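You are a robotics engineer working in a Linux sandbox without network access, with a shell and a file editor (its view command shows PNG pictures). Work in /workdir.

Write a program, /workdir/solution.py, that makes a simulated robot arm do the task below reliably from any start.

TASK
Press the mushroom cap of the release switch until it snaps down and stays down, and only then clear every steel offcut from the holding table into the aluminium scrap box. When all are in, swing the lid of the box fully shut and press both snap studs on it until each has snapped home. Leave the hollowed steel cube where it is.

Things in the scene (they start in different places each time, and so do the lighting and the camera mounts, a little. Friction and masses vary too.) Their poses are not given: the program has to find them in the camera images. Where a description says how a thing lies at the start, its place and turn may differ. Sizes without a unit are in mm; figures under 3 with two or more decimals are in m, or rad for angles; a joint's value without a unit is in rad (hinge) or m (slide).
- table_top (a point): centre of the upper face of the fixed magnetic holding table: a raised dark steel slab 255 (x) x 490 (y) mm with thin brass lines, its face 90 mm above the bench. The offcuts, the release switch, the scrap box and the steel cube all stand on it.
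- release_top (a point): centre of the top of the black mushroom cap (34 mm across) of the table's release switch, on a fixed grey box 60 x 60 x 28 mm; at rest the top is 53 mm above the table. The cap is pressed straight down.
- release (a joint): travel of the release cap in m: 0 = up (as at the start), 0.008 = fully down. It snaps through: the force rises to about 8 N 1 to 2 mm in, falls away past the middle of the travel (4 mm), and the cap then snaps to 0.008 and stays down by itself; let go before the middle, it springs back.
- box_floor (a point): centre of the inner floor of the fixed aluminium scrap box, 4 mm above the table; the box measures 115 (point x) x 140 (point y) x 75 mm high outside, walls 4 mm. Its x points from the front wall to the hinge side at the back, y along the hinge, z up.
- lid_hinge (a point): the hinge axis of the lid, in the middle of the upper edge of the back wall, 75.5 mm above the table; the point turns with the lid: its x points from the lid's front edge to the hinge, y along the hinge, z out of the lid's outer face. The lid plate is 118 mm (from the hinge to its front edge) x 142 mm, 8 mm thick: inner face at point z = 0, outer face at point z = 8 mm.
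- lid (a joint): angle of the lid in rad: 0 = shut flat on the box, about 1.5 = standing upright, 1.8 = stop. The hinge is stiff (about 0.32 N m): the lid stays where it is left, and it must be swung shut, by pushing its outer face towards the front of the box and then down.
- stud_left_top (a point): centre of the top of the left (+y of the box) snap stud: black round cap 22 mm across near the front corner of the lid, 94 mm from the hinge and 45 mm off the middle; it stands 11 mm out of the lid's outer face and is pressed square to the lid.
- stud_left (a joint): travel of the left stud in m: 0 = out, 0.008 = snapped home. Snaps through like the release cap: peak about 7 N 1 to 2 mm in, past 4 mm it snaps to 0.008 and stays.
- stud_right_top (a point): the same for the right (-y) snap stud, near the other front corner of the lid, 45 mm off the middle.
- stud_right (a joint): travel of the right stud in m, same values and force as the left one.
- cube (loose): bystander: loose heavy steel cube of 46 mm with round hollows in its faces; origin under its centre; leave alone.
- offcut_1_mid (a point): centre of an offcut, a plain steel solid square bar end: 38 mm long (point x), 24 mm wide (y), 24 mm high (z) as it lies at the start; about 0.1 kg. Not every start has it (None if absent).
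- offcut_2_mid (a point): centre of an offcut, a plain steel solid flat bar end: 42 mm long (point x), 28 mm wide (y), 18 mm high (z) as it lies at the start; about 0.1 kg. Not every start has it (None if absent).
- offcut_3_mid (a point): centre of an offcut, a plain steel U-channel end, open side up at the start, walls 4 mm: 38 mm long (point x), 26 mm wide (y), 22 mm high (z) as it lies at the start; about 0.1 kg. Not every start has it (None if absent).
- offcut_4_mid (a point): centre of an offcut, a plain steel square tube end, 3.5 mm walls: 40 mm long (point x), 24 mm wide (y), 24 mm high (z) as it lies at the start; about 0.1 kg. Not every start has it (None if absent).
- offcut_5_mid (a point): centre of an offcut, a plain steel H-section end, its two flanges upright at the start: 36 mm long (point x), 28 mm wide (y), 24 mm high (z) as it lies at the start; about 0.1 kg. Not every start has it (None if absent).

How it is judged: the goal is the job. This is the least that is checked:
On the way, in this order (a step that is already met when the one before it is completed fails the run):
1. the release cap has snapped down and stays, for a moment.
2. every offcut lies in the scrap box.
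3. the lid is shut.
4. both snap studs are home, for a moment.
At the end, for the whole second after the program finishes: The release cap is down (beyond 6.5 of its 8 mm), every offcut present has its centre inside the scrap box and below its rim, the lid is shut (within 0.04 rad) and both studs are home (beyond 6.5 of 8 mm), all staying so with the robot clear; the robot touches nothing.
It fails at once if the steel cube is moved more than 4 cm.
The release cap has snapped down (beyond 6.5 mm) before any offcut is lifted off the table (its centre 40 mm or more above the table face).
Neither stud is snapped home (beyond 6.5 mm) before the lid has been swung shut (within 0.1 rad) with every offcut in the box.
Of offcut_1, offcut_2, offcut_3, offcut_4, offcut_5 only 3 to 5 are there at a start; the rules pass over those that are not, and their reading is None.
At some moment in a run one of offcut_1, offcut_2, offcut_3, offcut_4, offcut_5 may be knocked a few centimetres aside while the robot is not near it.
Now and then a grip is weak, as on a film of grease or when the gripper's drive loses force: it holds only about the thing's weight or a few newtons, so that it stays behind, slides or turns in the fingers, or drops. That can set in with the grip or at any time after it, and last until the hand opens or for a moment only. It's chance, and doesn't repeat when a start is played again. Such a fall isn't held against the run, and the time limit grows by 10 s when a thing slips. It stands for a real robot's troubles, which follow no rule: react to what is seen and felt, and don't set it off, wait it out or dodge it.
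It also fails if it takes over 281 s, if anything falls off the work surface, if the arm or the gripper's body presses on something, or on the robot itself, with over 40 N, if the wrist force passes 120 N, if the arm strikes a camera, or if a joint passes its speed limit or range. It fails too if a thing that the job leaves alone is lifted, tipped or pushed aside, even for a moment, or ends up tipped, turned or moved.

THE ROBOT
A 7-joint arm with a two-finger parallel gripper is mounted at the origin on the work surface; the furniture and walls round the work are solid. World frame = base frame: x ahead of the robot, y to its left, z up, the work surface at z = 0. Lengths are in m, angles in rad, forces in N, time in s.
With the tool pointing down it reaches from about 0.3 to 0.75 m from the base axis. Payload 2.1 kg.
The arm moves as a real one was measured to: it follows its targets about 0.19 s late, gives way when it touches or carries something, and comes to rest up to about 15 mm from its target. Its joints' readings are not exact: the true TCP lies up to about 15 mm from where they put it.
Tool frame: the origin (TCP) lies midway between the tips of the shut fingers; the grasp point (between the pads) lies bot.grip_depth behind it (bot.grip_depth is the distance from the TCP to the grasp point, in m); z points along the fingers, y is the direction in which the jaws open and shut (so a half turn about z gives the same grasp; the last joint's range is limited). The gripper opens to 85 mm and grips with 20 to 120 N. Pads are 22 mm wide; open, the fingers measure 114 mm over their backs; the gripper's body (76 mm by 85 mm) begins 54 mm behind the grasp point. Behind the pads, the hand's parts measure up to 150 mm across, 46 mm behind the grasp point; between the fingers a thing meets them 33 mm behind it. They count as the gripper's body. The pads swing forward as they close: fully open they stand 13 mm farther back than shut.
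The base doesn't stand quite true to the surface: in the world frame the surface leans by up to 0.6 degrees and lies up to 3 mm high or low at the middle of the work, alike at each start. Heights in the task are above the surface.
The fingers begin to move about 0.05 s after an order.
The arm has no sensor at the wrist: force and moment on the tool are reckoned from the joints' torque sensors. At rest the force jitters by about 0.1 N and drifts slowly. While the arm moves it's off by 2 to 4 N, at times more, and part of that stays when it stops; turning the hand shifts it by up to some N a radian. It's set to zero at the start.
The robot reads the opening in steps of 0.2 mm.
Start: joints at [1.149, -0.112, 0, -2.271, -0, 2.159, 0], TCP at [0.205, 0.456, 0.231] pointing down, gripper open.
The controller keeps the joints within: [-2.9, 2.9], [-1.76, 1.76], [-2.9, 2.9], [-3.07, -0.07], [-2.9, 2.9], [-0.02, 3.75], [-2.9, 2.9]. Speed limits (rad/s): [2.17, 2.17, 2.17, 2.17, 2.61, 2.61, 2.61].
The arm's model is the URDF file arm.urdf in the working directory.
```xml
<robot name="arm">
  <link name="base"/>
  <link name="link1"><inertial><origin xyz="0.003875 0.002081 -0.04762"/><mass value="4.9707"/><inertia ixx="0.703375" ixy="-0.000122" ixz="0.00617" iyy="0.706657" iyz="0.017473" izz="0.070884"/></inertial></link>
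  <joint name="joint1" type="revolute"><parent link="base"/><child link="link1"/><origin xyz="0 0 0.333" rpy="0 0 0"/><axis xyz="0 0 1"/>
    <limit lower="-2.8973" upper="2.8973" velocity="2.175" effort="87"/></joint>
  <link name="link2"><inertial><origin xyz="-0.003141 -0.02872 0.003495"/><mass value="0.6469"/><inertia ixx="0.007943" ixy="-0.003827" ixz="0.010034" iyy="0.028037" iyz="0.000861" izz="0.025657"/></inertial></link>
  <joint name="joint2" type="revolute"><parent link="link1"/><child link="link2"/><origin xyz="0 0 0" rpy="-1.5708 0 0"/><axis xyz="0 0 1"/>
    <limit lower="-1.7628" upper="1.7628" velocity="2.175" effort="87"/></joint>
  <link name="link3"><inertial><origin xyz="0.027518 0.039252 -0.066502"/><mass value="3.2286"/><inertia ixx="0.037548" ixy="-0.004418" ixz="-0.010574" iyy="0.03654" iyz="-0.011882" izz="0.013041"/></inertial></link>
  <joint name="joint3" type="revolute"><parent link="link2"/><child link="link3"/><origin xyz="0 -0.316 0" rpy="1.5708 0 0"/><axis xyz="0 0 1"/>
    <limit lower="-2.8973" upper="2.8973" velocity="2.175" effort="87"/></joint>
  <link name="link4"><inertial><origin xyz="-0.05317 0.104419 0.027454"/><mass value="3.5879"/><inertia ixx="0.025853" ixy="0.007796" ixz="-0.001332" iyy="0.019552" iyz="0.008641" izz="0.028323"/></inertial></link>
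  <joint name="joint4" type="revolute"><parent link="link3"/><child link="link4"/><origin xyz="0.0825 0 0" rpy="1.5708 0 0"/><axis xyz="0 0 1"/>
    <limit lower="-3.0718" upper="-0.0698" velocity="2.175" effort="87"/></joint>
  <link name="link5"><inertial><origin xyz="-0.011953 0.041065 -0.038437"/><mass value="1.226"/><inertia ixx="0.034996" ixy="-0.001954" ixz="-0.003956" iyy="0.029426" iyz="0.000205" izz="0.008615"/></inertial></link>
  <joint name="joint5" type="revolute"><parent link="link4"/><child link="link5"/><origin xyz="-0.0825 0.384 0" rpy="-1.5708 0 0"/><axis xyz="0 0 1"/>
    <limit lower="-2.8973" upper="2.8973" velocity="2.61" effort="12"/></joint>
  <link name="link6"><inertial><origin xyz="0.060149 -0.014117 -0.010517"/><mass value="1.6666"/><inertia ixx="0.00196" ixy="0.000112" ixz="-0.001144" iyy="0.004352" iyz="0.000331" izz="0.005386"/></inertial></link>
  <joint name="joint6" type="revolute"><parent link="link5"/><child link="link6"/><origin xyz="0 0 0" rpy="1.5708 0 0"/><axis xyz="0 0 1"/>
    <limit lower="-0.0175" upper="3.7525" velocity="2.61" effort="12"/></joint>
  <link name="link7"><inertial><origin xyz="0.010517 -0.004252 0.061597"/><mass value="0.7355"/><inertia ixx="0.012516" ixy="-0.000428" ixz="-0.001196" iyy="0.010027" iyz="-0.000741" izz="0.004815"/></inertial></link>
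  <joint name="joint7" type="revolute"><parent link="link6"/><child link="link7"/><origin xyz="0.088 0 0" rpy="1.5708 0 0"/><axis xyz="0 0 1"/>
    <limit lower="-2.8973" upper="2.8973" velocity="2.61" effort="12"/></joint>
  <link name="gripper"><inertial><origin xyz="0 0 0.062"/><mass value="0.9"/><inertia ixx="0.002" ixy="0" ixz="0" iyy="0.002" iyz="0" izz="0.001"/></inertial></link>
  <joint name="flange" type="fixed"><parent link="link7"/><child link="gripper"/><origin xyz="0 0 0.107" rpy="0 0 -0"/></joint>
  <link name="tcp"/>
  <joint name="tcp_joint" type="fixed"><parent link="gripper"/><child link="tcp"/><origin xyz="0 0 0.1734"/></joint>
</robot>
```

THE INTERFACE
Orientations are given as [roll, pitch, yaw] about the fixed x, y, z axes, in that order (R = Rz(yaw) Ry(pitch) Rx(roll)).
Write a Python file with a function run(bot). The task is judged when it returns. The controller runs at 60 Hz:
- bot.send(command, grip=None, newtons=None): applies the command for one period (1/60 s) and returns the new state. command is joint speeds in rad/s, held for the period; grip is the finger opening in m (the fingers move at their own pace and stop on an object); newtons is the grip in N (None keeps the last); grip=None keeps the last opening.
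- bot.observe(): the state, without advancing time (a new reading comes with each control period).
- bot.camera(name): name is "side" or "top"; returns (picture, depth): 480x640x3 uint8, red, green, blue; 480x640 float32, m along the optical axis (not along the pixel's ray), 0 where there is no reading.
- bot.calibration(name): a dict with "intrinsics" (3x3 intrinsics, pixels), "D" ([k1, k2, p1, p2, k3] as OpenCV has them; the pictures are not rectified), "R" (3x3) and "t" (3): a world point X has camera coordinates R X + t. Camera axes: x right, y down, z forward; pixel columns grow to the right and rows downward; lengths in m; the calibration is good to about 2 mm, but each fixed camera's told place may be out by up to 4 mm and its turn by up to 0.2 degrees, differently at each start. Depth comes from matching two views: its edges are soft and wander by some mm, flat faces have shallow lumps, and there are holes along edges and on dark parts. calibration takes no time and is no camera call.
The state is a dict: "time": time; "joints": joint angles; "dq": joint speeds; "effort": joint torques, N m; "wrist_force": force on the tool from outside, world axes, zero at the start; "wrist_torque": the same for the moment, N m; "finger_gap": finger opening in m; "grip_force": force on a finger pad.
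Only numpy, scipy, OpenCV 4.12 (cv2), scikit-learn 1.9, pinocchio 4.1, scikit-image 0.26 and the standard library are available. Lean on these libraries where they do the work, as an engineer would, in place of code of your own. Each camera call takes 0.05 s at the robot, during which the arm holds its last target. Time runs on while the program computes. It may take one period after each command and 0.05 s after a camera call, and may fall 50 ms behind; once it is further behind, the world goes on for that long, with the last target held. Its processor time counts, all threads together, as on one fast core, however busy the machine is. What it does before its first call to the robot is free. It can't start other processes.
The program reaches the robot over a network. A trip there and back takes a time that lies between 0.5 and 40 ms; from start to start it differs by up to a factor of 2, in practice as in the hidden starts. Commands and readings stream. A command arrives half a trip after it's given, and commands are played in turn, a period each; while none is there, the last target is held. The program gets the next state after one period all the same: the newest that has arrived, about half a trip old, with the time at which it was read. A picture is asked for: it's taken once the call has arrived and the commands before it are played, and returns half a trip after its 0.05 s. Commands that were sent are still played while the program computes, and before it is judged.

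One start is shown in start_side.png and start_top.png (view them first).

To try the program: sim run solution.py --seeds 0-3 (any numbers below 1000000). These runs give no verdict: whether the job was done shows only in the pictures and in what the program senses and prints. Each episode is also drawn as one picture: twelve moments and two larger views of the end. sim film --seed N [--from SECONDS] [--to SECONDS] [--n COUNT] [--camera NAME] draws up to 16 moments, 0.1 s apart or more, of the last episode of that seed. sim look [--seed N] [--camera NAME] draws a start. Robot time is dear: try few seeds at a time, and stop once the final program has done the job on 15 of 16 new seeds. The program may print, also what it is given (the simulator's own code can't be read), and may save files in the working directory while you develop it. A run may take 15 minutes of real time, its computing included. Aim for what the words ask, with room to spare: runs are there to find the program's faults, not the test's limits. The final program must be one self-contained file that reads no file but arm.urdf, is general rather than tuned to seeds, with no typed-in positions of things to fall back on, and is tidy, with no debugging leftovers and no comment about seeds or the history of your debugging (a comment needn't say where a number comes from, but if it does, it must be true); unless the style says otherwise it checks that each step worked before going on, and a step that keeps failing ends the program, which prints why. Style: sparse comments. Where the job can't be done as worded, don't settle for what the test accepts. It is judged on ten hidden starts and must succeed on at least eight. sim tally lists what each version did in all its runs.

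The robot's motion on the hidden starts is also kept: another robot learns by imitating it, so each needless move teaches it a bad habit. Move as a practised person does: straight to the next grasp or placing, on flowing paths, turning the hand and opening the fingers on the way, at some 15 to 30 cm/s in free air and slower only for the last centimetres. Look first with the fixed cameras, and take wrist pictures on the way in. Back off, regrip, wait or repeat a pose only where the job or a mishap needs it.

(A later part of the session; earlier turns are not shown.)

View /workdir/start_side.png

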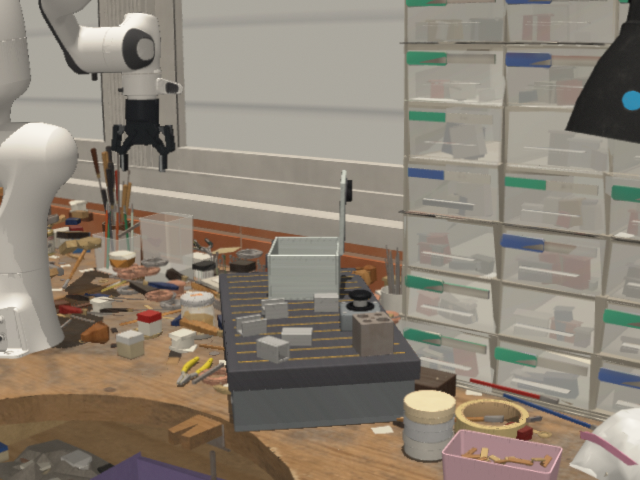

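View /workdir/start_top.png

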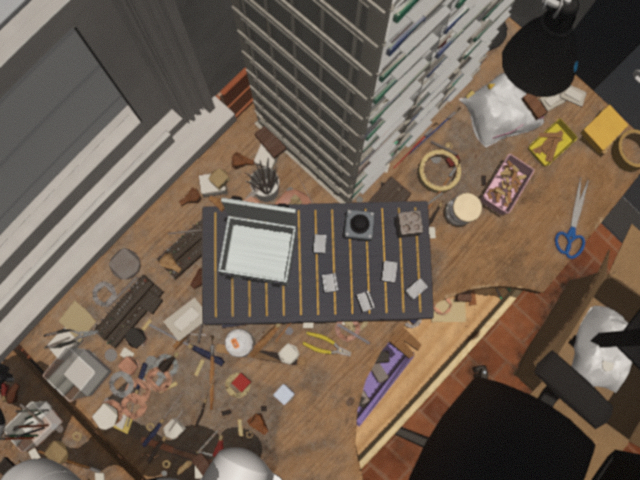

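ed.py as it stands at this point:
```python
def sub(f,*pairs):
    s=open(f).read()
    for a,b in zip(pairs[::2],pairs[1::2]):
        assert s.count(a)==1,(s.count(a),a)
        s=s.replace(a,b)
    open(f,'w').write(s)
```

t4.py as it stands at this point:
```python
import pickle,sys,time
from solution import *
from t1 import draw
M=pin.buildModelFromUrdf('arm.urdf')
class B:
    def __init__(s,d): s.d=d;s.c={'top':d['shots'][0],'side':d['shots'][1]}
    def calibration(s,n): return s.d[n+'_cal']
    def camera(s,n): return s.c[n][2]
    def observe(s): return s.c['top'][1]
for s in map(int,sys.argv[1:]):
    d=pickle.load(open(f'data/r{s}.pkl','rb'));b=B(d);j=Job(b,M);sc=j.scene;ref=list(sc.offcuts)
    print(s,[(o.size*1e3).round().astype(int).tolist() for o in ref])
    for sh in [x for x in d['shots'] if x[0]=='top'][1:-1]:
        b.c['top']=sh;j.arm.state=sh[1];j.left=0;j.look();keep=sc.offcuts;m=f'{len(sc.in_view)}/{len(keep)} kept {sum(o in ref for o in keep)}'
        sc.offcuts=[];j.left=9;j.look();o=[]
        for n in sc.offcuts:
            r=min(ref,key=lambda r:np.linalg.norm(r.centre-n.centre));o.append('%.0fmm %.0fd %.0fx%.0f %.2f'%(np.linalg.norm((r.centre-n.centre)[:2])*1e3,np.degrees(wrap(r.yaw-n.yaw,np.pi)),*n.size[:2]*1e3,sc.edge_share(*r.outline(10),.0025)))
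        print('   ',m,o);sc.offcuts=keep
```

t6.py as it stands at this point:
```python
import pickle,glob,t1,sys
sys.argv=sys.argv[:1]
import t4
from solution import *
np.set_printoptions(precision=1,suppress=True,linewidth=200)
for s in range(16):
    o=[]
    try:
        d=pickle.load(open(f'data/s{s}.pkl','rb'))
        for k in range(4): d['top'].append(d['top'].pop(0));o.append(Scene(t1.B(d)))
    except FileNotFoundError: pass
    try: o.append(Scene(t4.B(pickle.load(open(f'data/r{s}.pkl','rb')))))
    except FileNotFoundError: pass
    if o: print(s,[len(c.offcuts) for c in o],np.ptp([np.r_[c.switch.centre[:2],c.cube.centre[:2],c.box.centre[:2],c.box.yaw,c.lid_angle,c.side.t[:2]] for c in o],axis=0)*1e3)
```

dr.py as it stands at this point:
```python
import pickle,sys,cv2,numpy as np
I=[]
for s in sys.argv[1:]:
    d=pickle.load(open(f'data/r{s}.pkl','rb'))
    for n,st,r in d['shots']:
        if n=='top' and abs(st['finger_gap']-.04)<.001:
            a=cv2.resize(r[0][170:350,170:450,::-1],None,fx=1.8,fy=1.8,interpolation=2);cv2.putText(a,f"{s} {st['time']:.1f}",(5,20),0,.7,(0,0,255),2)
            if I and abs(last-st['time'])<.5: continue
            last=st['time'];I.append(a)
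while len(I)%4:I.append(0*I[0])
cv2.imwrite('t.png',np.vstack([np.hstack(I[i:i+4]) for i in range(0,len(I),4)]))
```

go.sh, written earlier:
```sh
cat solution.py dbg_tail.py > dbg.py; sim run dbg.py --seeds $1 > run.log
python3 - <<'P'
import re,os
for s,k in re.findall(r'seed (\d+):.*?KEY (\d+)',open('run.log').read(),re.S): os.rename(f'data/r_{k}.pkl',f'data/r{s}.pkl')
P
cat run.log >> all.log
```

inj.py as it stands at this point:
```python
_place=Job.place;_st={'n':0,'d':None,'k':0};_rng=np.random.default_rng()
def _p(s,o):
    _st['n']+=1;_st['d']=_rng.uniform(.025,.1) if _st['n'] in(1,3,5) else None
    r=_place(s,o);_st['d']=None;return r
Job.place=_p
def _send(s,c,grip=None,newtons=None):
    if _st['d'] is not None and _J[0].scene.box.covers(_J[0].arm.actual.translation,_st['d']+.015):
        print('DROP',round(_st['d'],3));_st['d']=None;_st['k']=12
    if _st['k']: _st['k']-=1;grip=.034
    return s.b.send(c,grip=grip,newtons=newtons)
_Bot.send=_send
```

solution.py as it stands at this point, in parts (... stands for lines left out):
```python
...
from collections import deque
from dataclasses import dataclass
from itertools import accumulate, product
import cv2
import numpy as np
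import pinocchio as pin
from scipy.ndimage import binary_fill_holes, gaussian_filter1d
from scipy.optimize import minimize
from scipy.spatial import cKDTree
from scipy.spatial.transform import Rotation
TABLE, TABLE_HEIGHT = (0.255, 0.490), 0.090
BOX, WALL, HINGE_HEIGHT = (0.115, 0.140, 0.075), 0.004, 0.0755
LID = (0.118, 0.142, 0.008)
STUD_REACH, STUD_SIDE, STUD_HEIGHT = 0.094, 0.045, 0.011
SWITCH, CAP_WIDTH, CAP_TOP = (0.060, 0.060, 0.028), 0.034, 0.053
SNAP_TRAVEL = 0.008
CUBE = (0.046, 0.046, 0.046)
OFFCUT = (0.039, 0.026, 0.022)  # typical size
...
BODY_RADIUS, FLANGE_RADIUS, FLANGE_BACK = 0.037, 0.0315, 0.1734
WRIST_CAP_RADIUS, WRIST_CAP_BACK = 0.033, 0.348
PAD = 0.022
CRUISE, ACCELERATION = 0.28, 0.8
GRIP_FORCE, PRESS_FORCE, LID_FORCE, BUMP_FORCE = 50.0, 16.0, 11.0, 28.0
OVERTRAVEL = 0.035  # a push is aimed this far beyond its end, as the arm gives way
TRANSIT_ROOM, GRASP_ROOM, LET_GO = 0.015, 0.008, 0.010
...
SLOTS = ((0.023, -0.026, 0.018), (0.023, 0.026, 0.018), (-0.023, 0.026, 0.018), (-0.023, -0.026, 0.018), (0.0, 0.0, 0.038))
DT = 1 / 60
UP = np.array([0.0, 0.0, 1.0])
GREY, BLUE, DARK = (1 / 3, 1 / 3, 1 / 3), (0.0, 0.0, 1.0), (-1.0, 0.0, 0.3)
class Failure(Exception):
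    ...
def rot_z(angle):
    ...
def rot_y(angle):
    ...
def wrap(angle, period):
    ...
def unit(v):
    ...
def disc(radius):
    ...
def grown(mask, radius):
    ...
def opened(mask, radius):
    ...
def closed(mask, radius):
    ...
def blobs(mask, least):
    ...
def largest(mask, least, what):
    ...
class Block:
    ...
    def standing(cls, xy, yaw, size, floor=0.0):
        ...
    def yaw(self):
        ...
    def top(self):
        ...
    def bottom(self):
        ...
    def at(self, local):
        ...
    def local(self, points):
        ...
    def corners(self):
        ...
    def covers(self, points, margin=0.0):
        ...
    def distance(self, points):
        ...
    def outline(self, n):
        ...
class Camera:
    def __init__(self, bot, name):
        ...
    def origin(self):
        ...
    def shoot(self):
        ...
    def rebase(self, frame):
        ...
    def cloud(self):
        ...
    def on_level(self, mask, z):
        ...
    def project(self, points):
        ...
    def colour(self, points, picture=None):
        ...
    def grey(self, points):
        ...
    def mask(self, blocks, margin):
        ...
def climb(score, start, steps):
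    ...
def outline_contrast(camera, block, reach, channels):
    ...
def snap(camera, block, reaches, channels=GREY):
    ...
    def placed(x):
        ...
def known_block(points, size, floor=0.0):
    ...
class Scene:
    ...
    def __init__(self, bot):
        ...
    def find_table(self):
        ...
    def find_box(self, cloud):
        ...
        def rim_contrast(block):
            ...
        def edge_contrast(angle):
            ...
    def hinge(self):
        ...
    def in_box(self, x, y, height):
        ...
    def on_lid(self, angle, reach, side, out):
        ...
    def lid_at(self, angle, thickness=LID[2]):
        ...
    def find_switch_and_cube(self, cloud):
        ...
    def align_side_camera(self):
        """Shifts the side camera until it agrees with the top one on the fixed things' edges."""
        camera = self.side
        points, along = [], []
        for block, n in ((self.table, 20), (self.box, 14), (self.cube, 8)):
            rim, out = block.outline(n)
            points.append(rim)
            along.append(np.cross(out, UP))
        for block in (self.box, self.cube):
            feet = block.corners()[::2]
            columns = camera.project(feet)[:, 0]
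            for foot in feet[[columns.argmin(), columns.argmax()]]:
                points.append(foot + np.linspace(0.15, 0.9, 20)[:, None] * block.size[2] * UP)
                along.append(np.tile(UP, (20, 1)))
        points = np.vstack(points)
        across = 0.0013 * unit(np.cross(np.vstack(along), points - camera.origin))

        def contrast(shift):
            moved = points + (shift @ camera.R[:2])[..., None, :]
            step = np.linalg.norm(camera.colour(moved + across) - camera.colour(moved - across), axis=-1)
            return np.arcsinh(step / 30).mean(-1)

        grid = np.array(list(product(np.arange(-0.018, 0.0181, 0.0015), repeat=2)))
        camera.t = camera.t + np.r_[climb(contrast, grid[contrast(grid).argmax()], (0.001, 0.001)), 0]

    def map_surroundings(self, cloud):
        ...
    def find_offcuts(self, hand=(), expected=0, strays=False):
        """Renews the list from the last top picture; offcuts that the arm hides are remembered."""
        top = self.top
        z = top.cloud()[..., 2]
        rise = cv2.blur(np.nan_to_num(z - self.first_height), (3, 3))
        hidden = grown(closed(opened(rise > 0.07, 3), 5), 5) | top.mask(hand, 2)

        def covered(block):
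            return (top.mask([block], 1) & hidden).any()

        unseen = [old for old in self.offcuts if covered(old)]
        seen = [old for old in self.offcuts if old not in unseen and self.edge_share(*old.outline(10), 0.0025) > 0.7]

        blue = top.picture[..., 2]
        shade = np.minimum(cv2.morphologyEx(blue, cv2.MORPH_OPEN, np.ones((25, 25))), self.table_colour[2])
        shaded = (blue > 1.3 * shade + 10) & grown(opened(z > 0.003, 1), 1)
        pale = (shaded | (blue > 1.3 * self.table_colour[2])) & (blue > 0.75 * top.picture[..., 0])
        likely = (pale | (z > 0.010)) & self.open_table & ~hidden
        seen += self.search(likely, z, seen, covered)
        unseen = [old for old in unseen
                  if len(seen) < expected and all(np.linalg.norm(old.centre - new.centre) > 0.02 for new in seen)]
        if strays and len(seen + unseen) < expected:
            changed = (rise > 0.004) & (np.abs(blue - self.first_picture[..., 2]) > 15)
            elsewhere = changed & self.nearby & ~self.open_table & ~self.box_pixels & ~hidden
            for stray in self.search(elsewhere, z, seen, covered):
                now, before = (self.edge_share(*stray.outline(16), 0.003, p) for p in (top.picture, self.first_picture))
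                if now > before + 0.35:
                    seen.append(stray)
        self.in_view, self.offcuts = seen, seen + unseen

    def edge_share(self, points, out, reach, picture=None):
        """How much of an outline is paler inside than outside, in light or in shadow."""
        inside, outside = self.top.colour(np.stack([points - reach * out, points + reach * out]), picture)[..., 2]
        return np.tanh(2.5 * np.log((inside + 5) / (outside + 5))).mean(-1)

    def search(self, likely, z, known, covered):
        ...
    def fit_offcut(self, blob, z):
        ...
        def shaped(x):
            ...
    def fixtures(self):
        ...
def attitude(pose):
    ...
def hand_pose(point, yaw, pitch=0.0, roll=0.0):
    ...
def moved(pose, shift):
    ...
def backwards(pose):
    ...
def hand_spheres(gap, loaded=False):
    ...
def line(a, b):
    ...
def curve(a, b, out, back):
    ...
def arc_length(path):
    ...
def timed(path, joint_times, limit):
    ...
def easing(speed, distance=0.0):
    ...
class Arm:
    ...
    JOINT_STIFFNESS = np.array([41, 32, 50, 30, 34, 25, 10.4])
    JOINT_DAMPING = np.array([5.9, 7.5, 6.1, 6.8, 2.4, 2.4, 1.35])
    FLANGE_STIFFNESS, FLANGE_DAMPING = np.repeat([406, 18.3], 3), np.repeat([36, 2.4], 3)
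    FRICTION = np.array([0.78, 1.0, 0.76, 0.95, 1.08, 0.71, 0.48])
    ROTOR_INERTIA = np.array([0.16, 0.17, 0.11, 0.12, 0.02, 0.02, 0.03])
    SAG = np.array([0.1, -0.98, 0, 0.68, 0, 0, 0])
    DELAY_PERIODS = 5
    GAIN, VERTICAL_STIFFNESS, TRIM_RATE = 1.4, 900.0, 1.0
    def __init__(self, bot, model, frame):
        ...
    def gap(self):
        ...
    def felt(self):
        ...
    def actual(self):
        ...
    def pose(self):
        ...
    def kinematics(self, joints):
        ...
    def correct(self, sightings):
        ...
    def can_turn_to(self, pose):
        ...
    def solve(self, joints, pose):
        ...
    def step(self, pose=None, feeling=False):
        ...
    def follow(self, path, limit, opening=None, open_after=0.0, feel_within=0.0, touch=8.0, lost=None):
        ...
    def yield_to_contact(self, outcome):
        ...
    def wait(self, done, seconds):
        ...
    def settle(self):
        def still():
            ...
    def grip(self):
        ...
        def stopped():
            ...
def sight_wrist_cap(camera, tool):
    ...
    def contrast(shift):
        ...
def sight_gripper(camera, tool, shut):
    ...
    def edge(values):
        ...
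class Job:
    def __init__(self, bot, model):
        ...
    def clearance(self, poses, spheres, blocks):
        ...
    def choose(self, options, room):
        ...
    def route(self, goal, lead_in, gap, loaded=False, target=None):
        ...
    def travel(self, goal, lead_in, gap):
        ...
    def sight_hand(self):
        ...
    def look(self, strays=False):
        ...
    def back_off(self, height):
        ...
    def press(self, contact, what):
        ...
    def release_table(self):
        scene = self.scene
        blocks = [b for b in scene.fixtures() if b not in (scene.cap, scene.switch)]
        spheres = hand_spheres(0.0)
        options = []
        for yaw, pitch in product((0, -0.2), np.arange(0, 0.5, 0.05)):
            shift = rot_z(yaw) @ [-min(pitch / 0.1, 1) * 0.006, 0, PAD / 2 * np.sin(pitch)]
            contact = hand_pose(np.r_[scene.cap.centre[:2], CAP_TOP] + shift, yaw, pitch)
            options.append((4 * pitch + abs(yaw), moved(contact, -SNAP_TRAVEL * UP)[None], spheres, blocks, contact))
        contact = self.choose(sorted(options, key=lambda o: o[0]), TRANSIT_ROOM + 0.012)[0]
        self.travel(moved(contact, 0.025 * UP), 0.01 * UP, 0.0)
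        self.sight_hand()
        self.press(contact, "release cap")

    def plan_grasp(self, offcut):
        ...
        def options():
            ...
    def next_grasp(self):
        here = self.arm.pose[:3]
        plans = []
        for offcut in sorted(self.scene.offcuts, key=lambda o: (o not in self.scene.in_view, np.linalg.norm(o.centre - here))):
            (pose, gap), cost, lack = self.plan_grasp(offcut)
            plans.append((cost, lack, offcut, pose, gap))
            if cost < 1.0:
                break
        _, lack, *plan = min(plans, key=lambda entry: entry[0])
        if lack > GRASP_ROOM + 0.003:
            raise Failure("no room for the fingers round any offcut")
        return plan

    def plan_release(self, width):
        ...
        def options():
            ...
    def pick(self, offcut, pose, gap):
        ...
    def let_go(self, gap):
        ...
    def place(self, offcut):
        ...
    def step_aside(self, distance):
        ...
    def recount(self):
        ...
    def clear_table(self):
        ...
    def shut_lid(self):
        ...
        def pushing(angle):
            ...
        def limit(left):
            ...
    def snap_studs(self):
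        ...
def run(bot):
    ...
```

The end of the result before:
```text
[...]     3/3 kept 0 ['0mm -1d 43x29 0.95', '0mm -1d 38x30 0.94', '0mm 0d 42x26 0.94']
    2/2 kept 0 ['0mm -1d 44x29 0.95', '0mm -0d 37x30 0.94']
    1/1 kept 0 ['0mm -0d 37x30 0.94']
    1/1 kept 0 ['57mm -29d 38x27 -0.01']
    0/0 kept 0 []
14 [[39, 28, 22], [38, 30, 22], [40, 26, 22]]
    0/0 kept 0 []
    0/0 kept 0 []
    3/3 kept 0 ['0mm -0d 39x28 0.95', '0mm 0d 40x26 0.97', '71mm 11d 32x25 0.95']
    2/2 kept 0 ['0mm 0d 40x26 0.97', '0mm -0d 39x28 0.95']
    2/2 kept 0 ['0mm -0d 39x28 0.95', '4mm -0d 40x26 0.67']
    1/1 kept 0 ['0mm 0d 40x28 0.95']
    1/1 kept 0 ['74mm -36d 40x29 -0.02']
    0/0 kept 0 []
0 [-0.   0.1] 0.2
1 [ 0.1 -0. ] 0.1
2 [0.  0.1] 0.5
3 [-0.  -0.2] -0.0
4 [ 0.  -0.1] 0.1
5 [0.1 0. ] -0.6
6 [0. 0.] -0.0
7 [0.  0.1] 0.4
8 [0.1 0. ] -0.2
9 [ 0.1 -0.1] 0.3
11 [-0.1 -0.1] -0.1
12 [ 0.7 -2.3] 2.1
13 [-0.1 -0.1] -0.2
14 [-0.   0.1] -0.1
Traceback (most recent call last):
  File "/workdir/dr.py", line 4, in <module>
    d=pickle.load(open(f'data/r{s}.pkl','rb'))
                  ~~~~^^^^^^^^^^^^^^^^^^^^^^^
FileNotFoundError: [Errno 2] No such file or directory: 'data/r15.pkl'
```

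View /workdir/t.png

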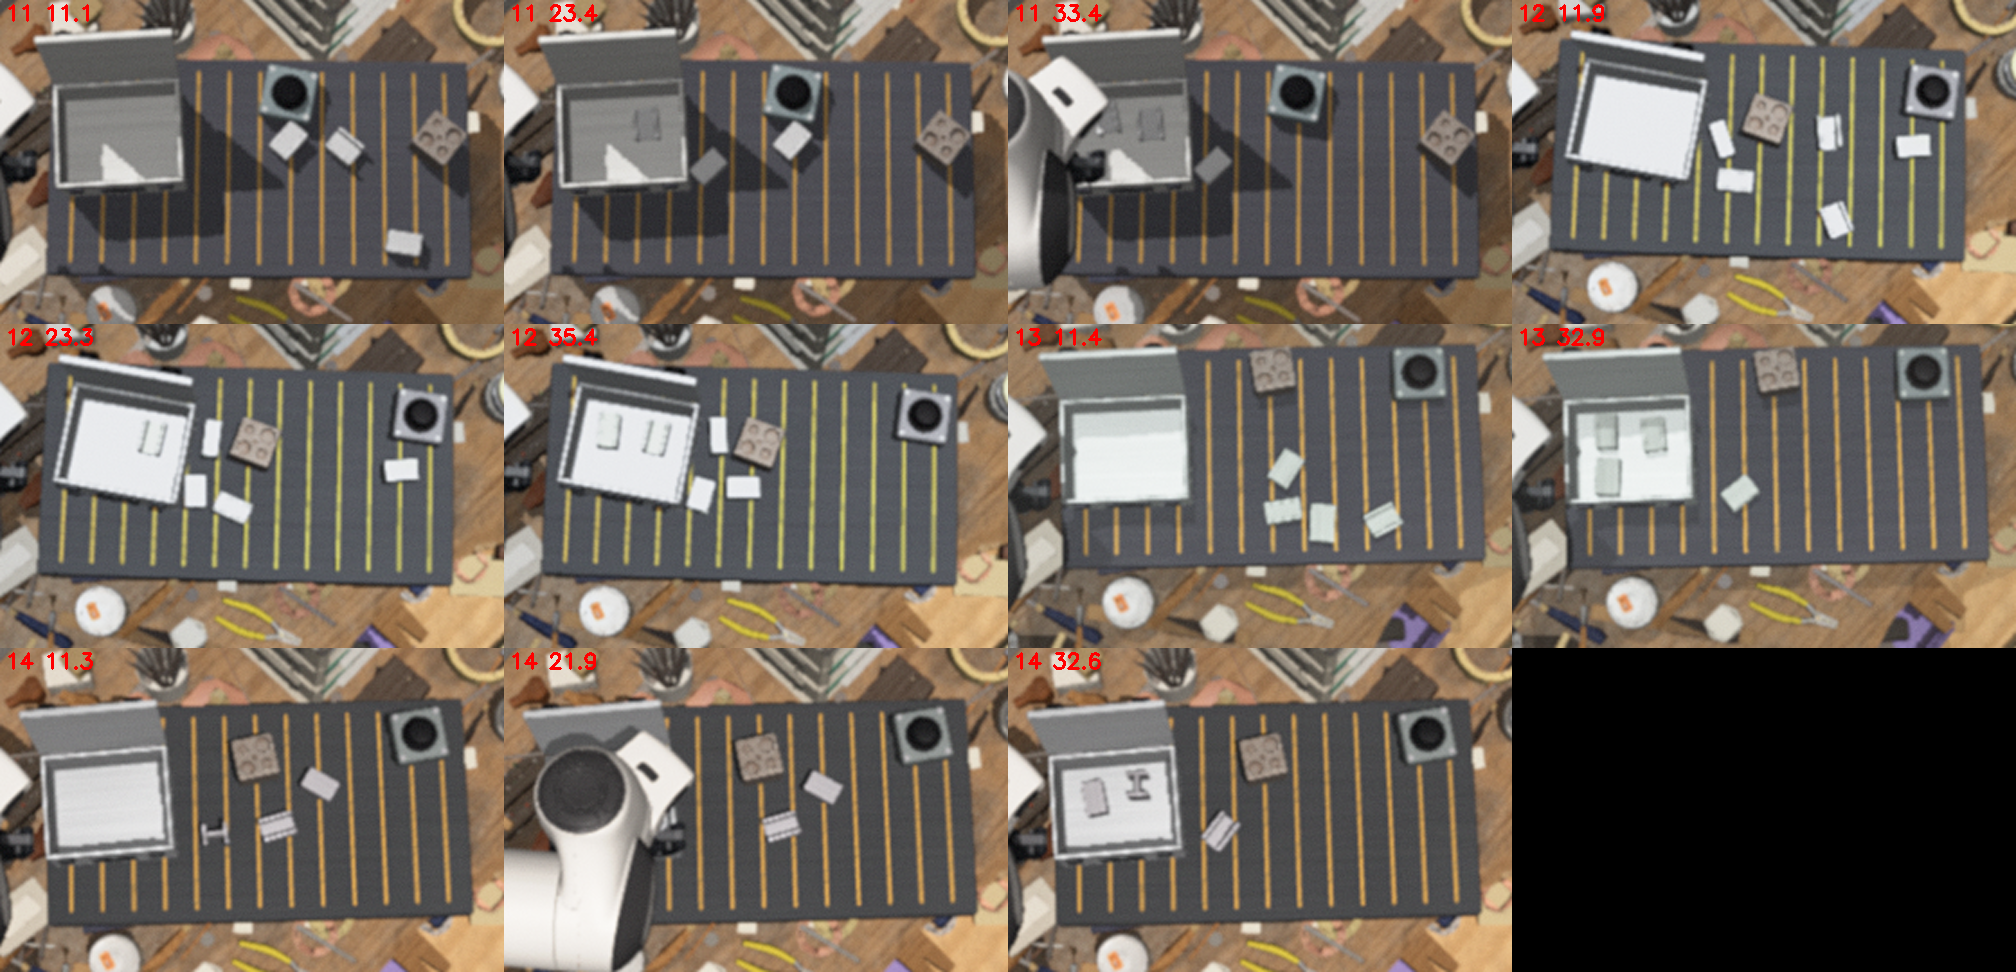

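```bash
cd /workdir; python3 - <<'E'
from ed import sub
sub('solution.py','''        for block, n in ((self.table, 20), (self.box, 14), (self.cube, 8)):
''','''        box_foot = Block.standing(self.box.centre, self.box.yaw, (*BOX[:2], 0.0))
        lid = self.lid_at(self.lid_angle)
        for block, n in ((self.table, 24), (self.box, 10), (box_foot, 16), (lid, 12), (self.switch, 8), (self.cube, 8)):
''','along.append(np.cross(out, UP))','along.append(np.cross(out, block.R[:, 2]))',
'''        self.press(contact, "release cap")
''','''        self.press(contact, "release cap")
        self.arm.correct([(0.0, UP, contact[2] - SNAP_TRAVEL - self.arm.actual.translation[2], 0.001)])
''')
import sys,pickle
from t4 import *
d=pickle.load(open('data/r12.pkl','rb'));b=B(d);sc=Scene(b)
for sh in d['shots']:
    if sh[0]=='top': b.c['top']=sh;sc.top.shoot();c=snap(sc.top,sc.cube,(.003,.002));print(sh[1]['time'],((c.centre-sc.cube.centre)[:2]*1e3).round(1))
E
OMP_NUM_THREADS=1 python3 t6.py; python3 dr.py 10; sim film --seed 13 --from 0.4 --to 3 --n 8 --camera side;  sim film --seed 12 --from 51.6 --to 58.4 --n 16 --camera side
```

View /workdir/t.png

```text
0.05 [ 0. -0.]
4.5917 [-0.3 -1.7]
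5.8667 [2.3 5.6]
11.9 [ 0.5 -2.1]
17.2333 [ 0.6 -2. ]
23.3167 [ 0.7 -2.1]
28.675 [ 0.7 -2.1]
35.3667 [ 0.9 -2.1]
41.3917 [ 0.8 -2.1]
45.9833 [ 0.8 -2.1]
51.6083 [ 0.7 -2.3]
59.0583 [ 0.7 -2.3]
0 [5, 5, 5, 5, 5] [0.1 0.3 0.3 0.3 0.2 0.4 1.4 4.  0.2 0.2]
1 [4, 4, 4, 4, 4] [0.3 0.2 0.3 0.4 0.5 0.5 5.6 4.5 0.2 0.1]
2 [4, 4, 4, 4, 4] [0.4 0.8 0.7 0.7 1.2 0.6 5.8 2.4 0.4 0.2]
3 [3, 3, 3, 3, 3] [ 0.4  0.5  0.3  0.6  1.1  0.3  3.4 11.3  0.2  1.1]
4 [4, 4, 4, 4, 4] [0.2 0.3 0.5 0.2 1.  0.2 3.4 6.5 0.2 0.1]
5 [3, 3, 3, 3, 3] [0.3 0.2 0.3 0.3 0.6 0.3 1.4 5.1 0.2 1. ]
6 [3, 3, 3, 3, 3] [0.3 0.3 0.2 0.3 0.4 0.5 1.  6.8 0.2 2.2]
7 [4, 4, 4, 4, 4] [0.4 0.5 0.3 0.5 0.4 0.5 1.6 3.5 0.1 0.2]
8 [3, 3, 3, 3, 3] [0.1 0.3 0.5 0.2 0.4 0.2 3.6 3.6 0.3 1.6]
9 [5, 5, 5, 5, 5] [0.7 0.4 0.1 0.3 0.4 0.2 3.5 4.8 0.2 0.2]
10 [4, 4, 4, 4, 4] [0.4 0.2 0.5 0.3 0.4 0.2 4.1 6.  0.3 0.2]
11 [3, 3, 3, 3, 3] [0.4 0.2 0.6 0.2 0.1 0.1 0.9 5.8 0.2 0.2]
12 [5, 5, 5, 5, 5] [0.2 0.4 0.3 0.5 0.7 0.5 1.3 7.8 0.3 0.3]
13 [4, 4, 4, 4, 4] [0.3 0.2 0.2 0.3 0.8 0.4 2.  4.  0.3 0.2]
14 [3] [0. 0. 0. 0. 0. 0. 0. 0. 0. 0.]
picture: /workdir/pics/part_0_13.png
picture: /workdir/pics/part_1_12.png
```

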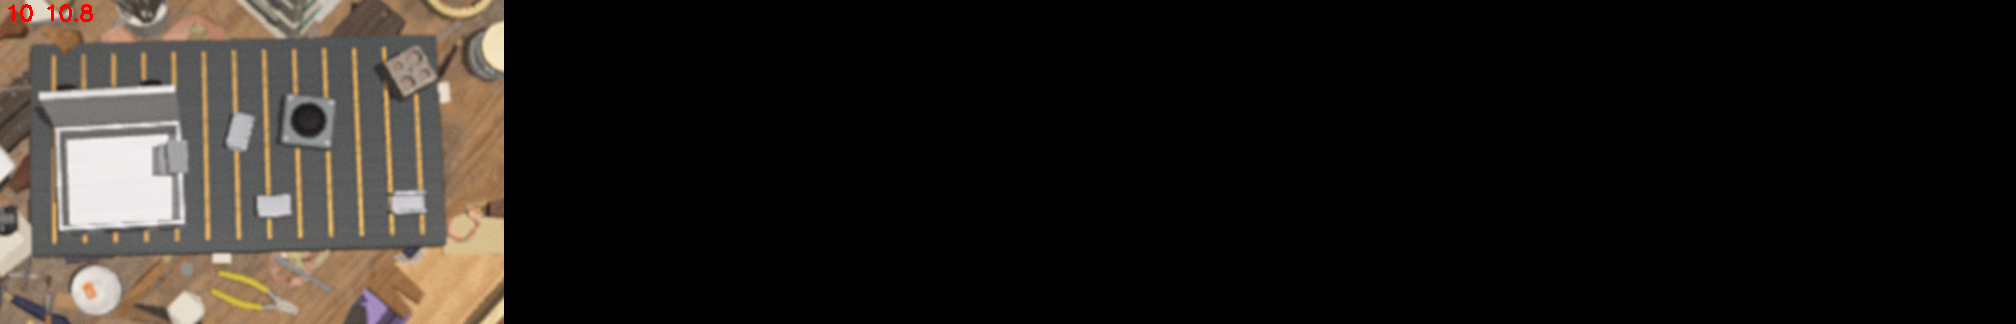

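```bash
cd /workdir; python3 - <<'E'
from ed import sub
s=open('solution.py').read();i=s.index('            changed = (rise');j=s.index('    def edge_share')
s=s[:i]+'''            seen += self.find_strays(cloud, np.where(hidden, 0, rise), seen, covered)
        self.in_view, self.offcuts = seen, seen + unseen

    def find_strays(self, cloud, rise, known, covered):
        """Offcuts that have fallen on the bench or on a fixture, or hang on the rim of the box."""
        top, z = self.top, cloud[..., 2]
        changed = (rise > 0.004) & (np.abs(top.picture - self.first_picture)[..., 2] > 15)
        strays = []
        for stray in self.search(changed & self.nearby & ~self.open_table & ~self.box_pixels, z, known, covered):
            now, before = (self.edge_share(*stray.outline(16), 0.003, p) for p in (top.picture, self.first_picture))
            if now > before + 0.35:
                strays.append(stray)
        high = (z > BOX[2] - 0.02) & self.box.covers(cloud, 0.03) & (self.lid_at(self.lid_angle).distance(cloud) > 0.012)
        for blob in blobs(opened(closed(high & (z < BOX[2] + 0.04), 1), 4), 90):
            perched = known_block(cloud[blob & high], OFFCUT, np.nanpercentile(z[blob], 80) - OFFCUT[2])
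            if rise[blob].mean() > 0.025 and not covered(perched):
                strays.append(perched)
        return strays

'''+s[j:]
open('solution.py','w').write(s)
sub('solution.py','''        z = top.cloud()[..., 2]
''','''        cloud = top.cloud()
        z = cloud[..., 2]
''','closed(opened(rise > 0.07, 3), 5)','closed(opened((rise > 0.07) & ~(z < 0.11), 3), 5)',
'(o not in self.scene.in_view, np.linalg.norm(o.centre - here))):','(o not in self.scene.in_view, np.linalg.norm(o.centre - here))):',
'''        for offcut in sorted(self.scene.offcuts, key''','''        strays = [o for o in self.scene.offcuts if abs(o.bottom) > 0.01]
        for offcut in sorted(strays or self.scene.offcuts, key''')
E
sed "s/_rng.uniform(.025,.1) if _st\['n'\] in(1,3,5)/.036 if _st['n'] in(1,4)/" inj.py > inj2.py; bash go.sh 10 inj2.py; cut -c1-170 run.log; python3 dr.py 10
```

View /workdir/t.png

View /workdir/pics/part_0_13.png

View /workdir/pics/part_1_12.png

```text
seed 10: ran (53.88 s, 1.43 s of it while the program computed)
  peaks (forces smoothed over 0.04 s; joint_speed as a share of its limit): {'wrist_N': 21.29, 'joint_speed': 0.58}
  printed:
     0.57 find_offcuts 4/4 [12, -5, 44, 25, 24] [-75, -42, 39, 25, 24] [-4, -194, 37, 30, 22] [-75, -198, 40, 27, 22]
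     0.57 correct [(0.148, -4.3), (0.1734, -5.5)] [ 2.2  3.   2.2 -3.5  0.7 -2.2 -0.  -1.8 -0.2 -2.1]
     4.23 follow there at [ 22.7 -83.5  78.1] err [0.3 1.1 0.1] ori [0. 0. 0.] F [-0.4  0.4  0.4] gap 0.0
     4.36 correct [(0.348, 1.3), (0.348, 1.6), (0.148, -1.2), (0.062, -0.9), (0.1734, -2.3)] [ 1.9  6.8  1.7 -2.6 -1.7 -7.7  0.  -2.  -1.1 -1.6]
     5.49 follow touched at [ 21.5 -83.4  46.3] err [-0.9  1.2 36.3] ori [0. 0. 0.] F [-6.3  3.8 21.5] gap -0.0
     5.49 correct [(0.0, -1.3)] [ 1.8  7.2  1.7 -2.3 -1.1 -7.9  0.  -2.  -0.9 -2.2]
     5.54 find_offcuts 2/4 [-4, -194, 37, 30, 22] [-75, -198, 40, 27, 22] [12, -5, 44, 25, 24] [-75, -42, 39, 25, 24]
     7.08 follow there at [  -4.6 -193.     4.3] err [-0.1  0.9  0.3] ori [-3.3  0.   0. ] F [ 0.4  0.2 -1.5] gap 56.0
     7.42 grip 27.0 50N err [0.5 0.  0.5] F [-0.3  0.2 -0.4]
     8.18 follow lost at [  -8.1 -146.1   80.3] err [  10.3 -252.2   62.3] ori [  1.9 -13.5  -7.3] F [0.2 2.4 1.2] gap 0.0
     9.72 follow there at [-103.4   33.9  130.8] err [-1.2 -0.   0.8] ori [0. 0. 0.] F [ 0.  -0.3  0.6] gap 40.0
     9.78 find_offcuts 2/4 [-75, -198, 40, 27, 22] [-5, -187, 38, 30, 22] [12, -5, 44, 25, 24] [-75, -42, 39, 25, 24]
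    12.24 follow there at [ -75.  -197.7    4.5] err [-0.3  0.4  0.5] ori [89.3  0.   0. ] F [ 0.2 -0.7 -0.3] gap 53.3
    12.56 grip 24.8 52N err [ 0.3 -0.2  0.7] F [-0.2 -0.   0.2]
    15.53 follow there at [-17.2 105.3  18.6] err [ 1.2 -0.8  0.6] ori [  1.9 -13.5  -7.3] F [ 0.7 -0.7 -0.9] gap 24.8
    15.69 find_offcuts 3/3 [-5, -187, 38, 30, 22] [12, -5, 44, 25, 24] [-75, -42, 39, 25, 24]
    18.39 follow there at [11.2 -4.3  6.6] err [0.3 0.3 0.4] ori [-17.1   3.4  11. ] F [-0.   1.   0.2] gap 51.5
    18.73 grip 22.9 51N err [ 0.9 -0.2  0.4] F [-0.4 -0.4 -0.7]
    19.52 follow lost at [24.2 -6.  95.9] err [  44.3 -164.1   77.9] ori [  1.9  14.2 -13.3] F [ 0.  -0.2  1.8] gap 0.0
    21.53 follow there at [-103.4  172.1  130.9] err [-1.2 -1.4  0.9] ori [0. 0. 0.] F [ 0.2 -0.5 -0.2] gap 40.0
    22.03 find_offcuts 3/3 [-5, -187, 38, 30, 22] [-75, -42, 39, 25, 24] [17, 0, 42, 25, 26]
    24.52 follow there at [-75.3 -41.1   4.4] err [-0.1  0.4  0.4] ori [91.3  0.   0. ] F [ 0.  -0.2 -0.4] gap 50.9
    24.83 grip 22.9 51N err [0.4 0.2 0.5] F [-0.1 -0.  -0.3]
    DROP 0.036
    26.35 follow lost at [-48.9 103.3 110.6] err [-28.8 -54.8  92.6] ori [  1.9  14.2 -13.3] F [ 0.3  0.5 -0.2] gap 0.0
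    27.95 follow there at [-101.7  282.4  129.8] err [ 0.6 -1.6 -0.2] ori [0. 0. 0.] F [ 0.  -0.6 -0.3] gap 40.0
    28.00 find_offcuts 3/3 [-5, -187, 38, 30, 22] [17, 0, 42, 25, 26] [-50, 35, 39, 25, 22]
    30.84 follow there at [  -5.2 -185.9    4.4] err [0.2 1.3 0.4] ori [-1.9  0.   0. ] F [-0.7  1.2 -0.2] gap 56.0
    31.18 grip 27.0 50N err [0.7 0.6 0.7] F [ 0.3  0.2 -0.6]
    33.64 follow there at [-18.7 158.1  18.3] err [1.4 0.  0.3] ori [  1.9  14.2 -13.3] F [ 1.7 -0.7 -1.3] gap 27.0
    33.82 find_offcuts 1/2 [17, 0, 42, 25, 26] [-50, 35, 39, 25, 22]
    36.79 follow there at [22.  -1.3  6.4] err [-0.   0.   0.3] ori [-16.8   3.3  11. ] F [-0.3 -0.1  0.4] gap 51.1
    37.11 grip 22.9 52N err [ 0.9 -0.4  0.5] F [-0.2  0.1 -0.5]
    39.82 follow there at [-65.5 156.7  18.2] err [0.6 0.1 0.2] ori [ 1.9 13.7  0.4] F [-0.1 -0.1 -1.1] gap 22.9
    39.98 find_offcuts 0/1 [-50, 35, 39, 25, 22]
    42.22 follow there at [-55.9  27.9  17.4] err [0.5 0.2 0.3] ori [39.6 27.9 -6.7] F [ 0.4  0.4 -0.5] gap 51.3
    42.55 grip 23.0 47N err [0.7 0.1 0.1] F [-0.1  0.2  1.1]
    44.73 follow touched at [-63.4 104.9  30.1] err [ 0.9  0.3 12.1] ori [  1.9 -13.7  -0.4] F [-3.9  0.6 12.9] gap 23.0
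    44.90 find_offcuts 0/0 
    48.47 follow touched at [-68.8 131.3  84.1] err [-1.1  0.8 35.6] ori [1.9 0.  0. ] F [-4.6  1.9 11.8] gap -0.0
    49.98 follow touched at [-80.9 175.1  86.7] err [-0.8 -0.  35.2] ori [1.9 0.  0. ] F [-8.6  1.2 21.9] gap 0.0
    51.68 follow touched at [-78.   86.1  86.9] err [-0.8  0.9 35.4] ori [1.9 0.  0. ] F [-8.7  2.4 22.6] gap 0.0
    52.47 follow there at [-79.6  86.5 146.8] err [-1.6  0.4  0.3] ori [1.8 0.1 0. ] F [-0.2 -0.4 -0.7] gap 0.0
    END 52.5
    52.58 correct [(0.348, 1.1), (0.348, 0.1), (0.148, 0.3), (0.062, 0.0), (0.1734, -0.3)] [ 1.6  7.3  2.  -2.7 -0.2 -9.4 -0.  -1.4 -0.9 -2.1]
    CUBE [-0.  -0.2] 0.3
    KEY 109304
seed 10 drawn, picture: /workdir/pics/film_40_10.png
1 run
```

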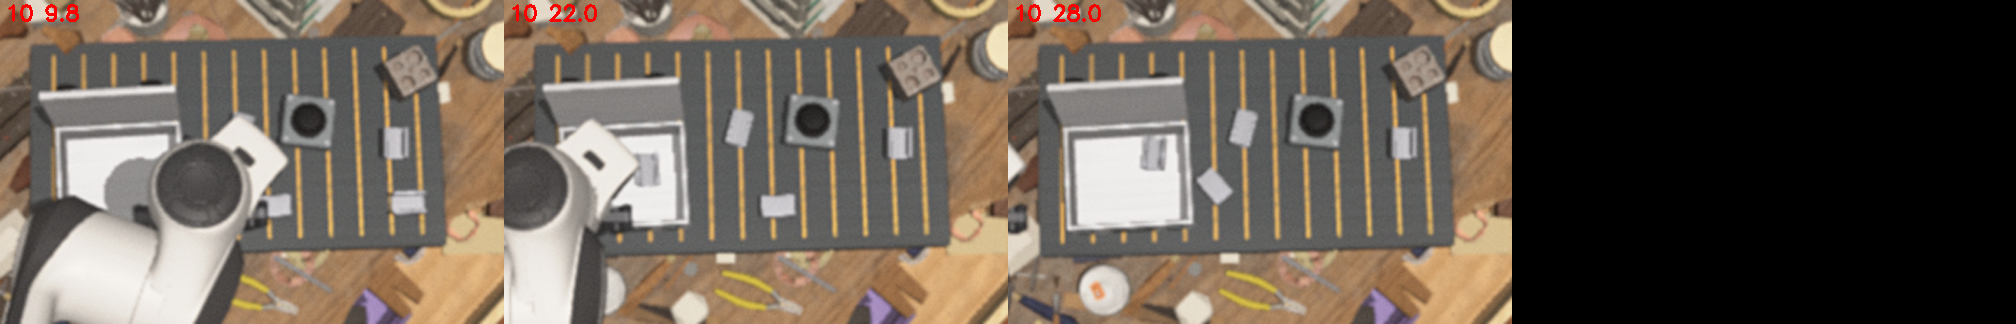

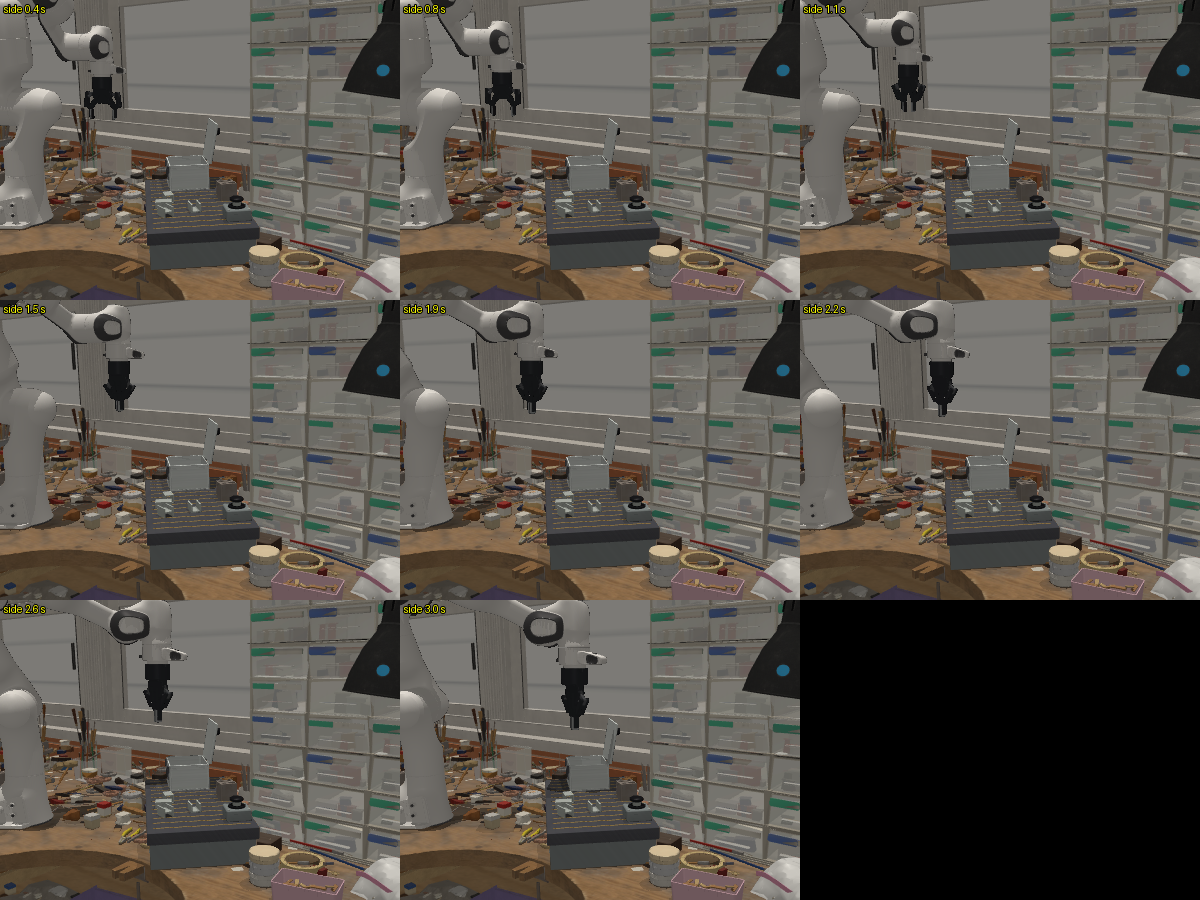

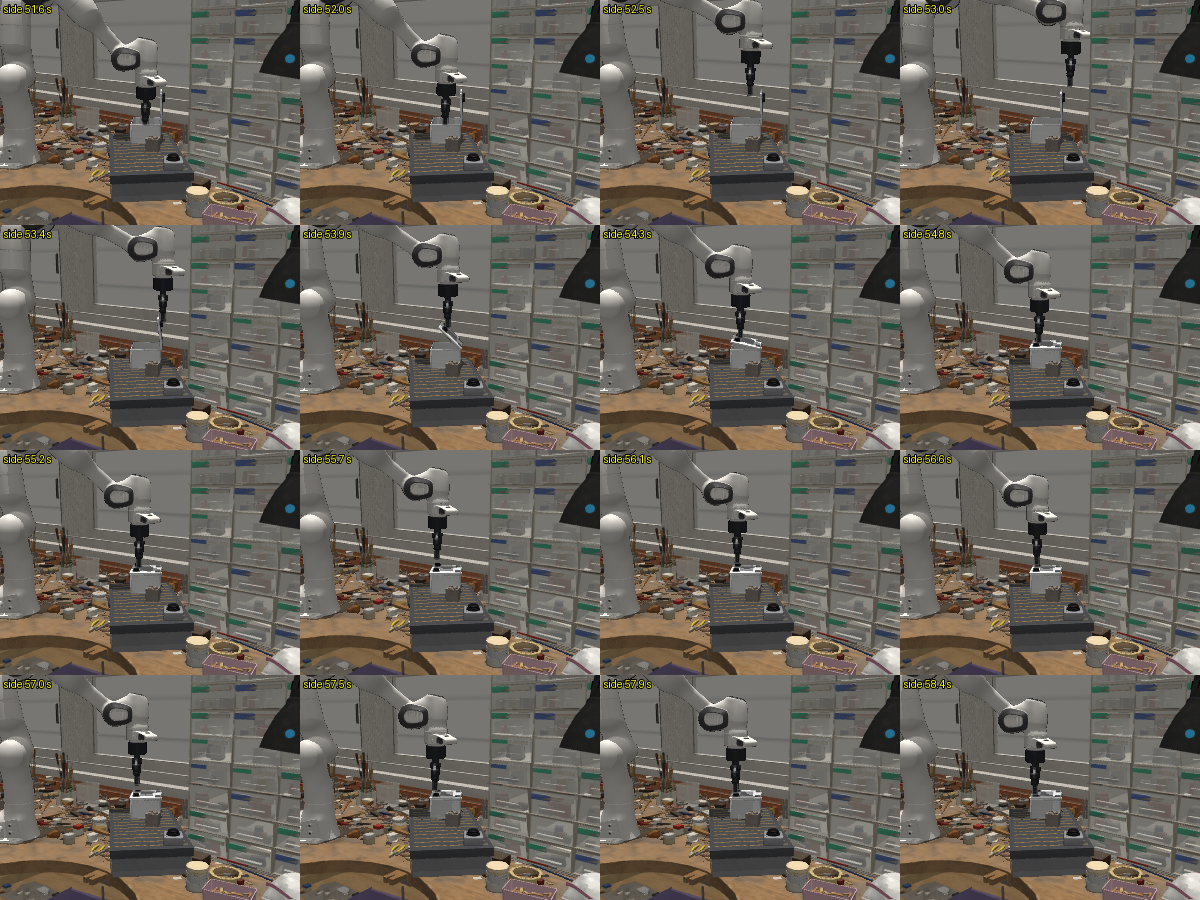

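```bash
cd /workdir; python3 - <<'E'
import pickle,numpy as np
from t4 import *
np.set_printoptions(precision=1,suppress=True,linewidth=200)
d=pickle.load(open('data/r10.pkl','rb'));j=Job(B(d),M);L=np.array(d['log']);j.arm.errors=np.array([1.8,7.2,1.7,-2.3,-1.1,-7.9,0,-2,-.9,-2.2])*1e-3
print(j.scene.box.centre*1e3,j.scene.lid_angle)
for l in L[::6]:
  if 9.8<l[0]<22:
    j.arm.wanted=l[12:19];p=j.arm.pose;c=j.clearance(p[None],hand_spheres(l[10]),[j.scene.lid_at(j.scene.lid_angle)])[0]
    if c<.012 or np.linalg.norm(l[7:9])>2.5: print(round(l[0],2),p[:3]*1e3,np.degrees(p[3:]),l[7:10],round(c*1e3,1))
E
```

```text
[-42.2 131.4  37.5] 1.6616307119595213
17.49 [ -6.7   3.9 123.3] [-15.1   1.6   9. ] [-0.3  0.4  0.2] 3.8
17.59 [  7.8  -2.2 102.9] [-16.1   2.4   9.9] [ 1.1 -0.2  0.4] 4.7
17.69 [16.5 -7.4 78.2] [-16.8   2.9  10.4] [ 0.9 -0.4 -0.4] 11.5
18.19 [12.3 -4.7 10.2] [-17.2   3.4  10.7] [-0.6  0.5 -0.6] 11.7
18.29 [11.6 -4.5  7.7] [-17.2   3.4  10.8] [-0.2  1.1 -0.4] 11.3
18.39 [11.2 -4.4  6.6] [-17.2   3.5  10.9] [-0.   1.   0.2] 11.1
18.49 [11.1 -4.4  6.3] [-17.2   3.4  10.9] [-0.1  0.7  0. ] 11.3
18.59 [11.1 -4.5  6.2] [-17.2   3.4  10.9] [-0.4  0.1  0. ] 12.0
19.47 [24.3 -6.8 90.1] [-16.6   3.6  10.5] [ 0.6 -0.4  2.6] 10.4
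19.73 [21.6 -4.8 91.6] [-16.5   4.   11.2] [-0.4 -0.1 -0.1] 10.8
19.83 [21.1 -4.6 89.7] [-16.5   4.   11.3] [-0.8  0.3 -0.6] 10.7
20.03 [ 18.3   0.4 104.2] [-16.5   3.6  10.2] [1.3 0.1 0.7] 8.7
20.13 [  5.8   4.8 109.1] [-16.1   3.4   9.7] [ 1.4 -1.4  0.6] 5.1
20.23 [-17.1   6.9 110.3] [-15.1   3.3   9.3] [-0.4  0.3  0. ] 7.8
```

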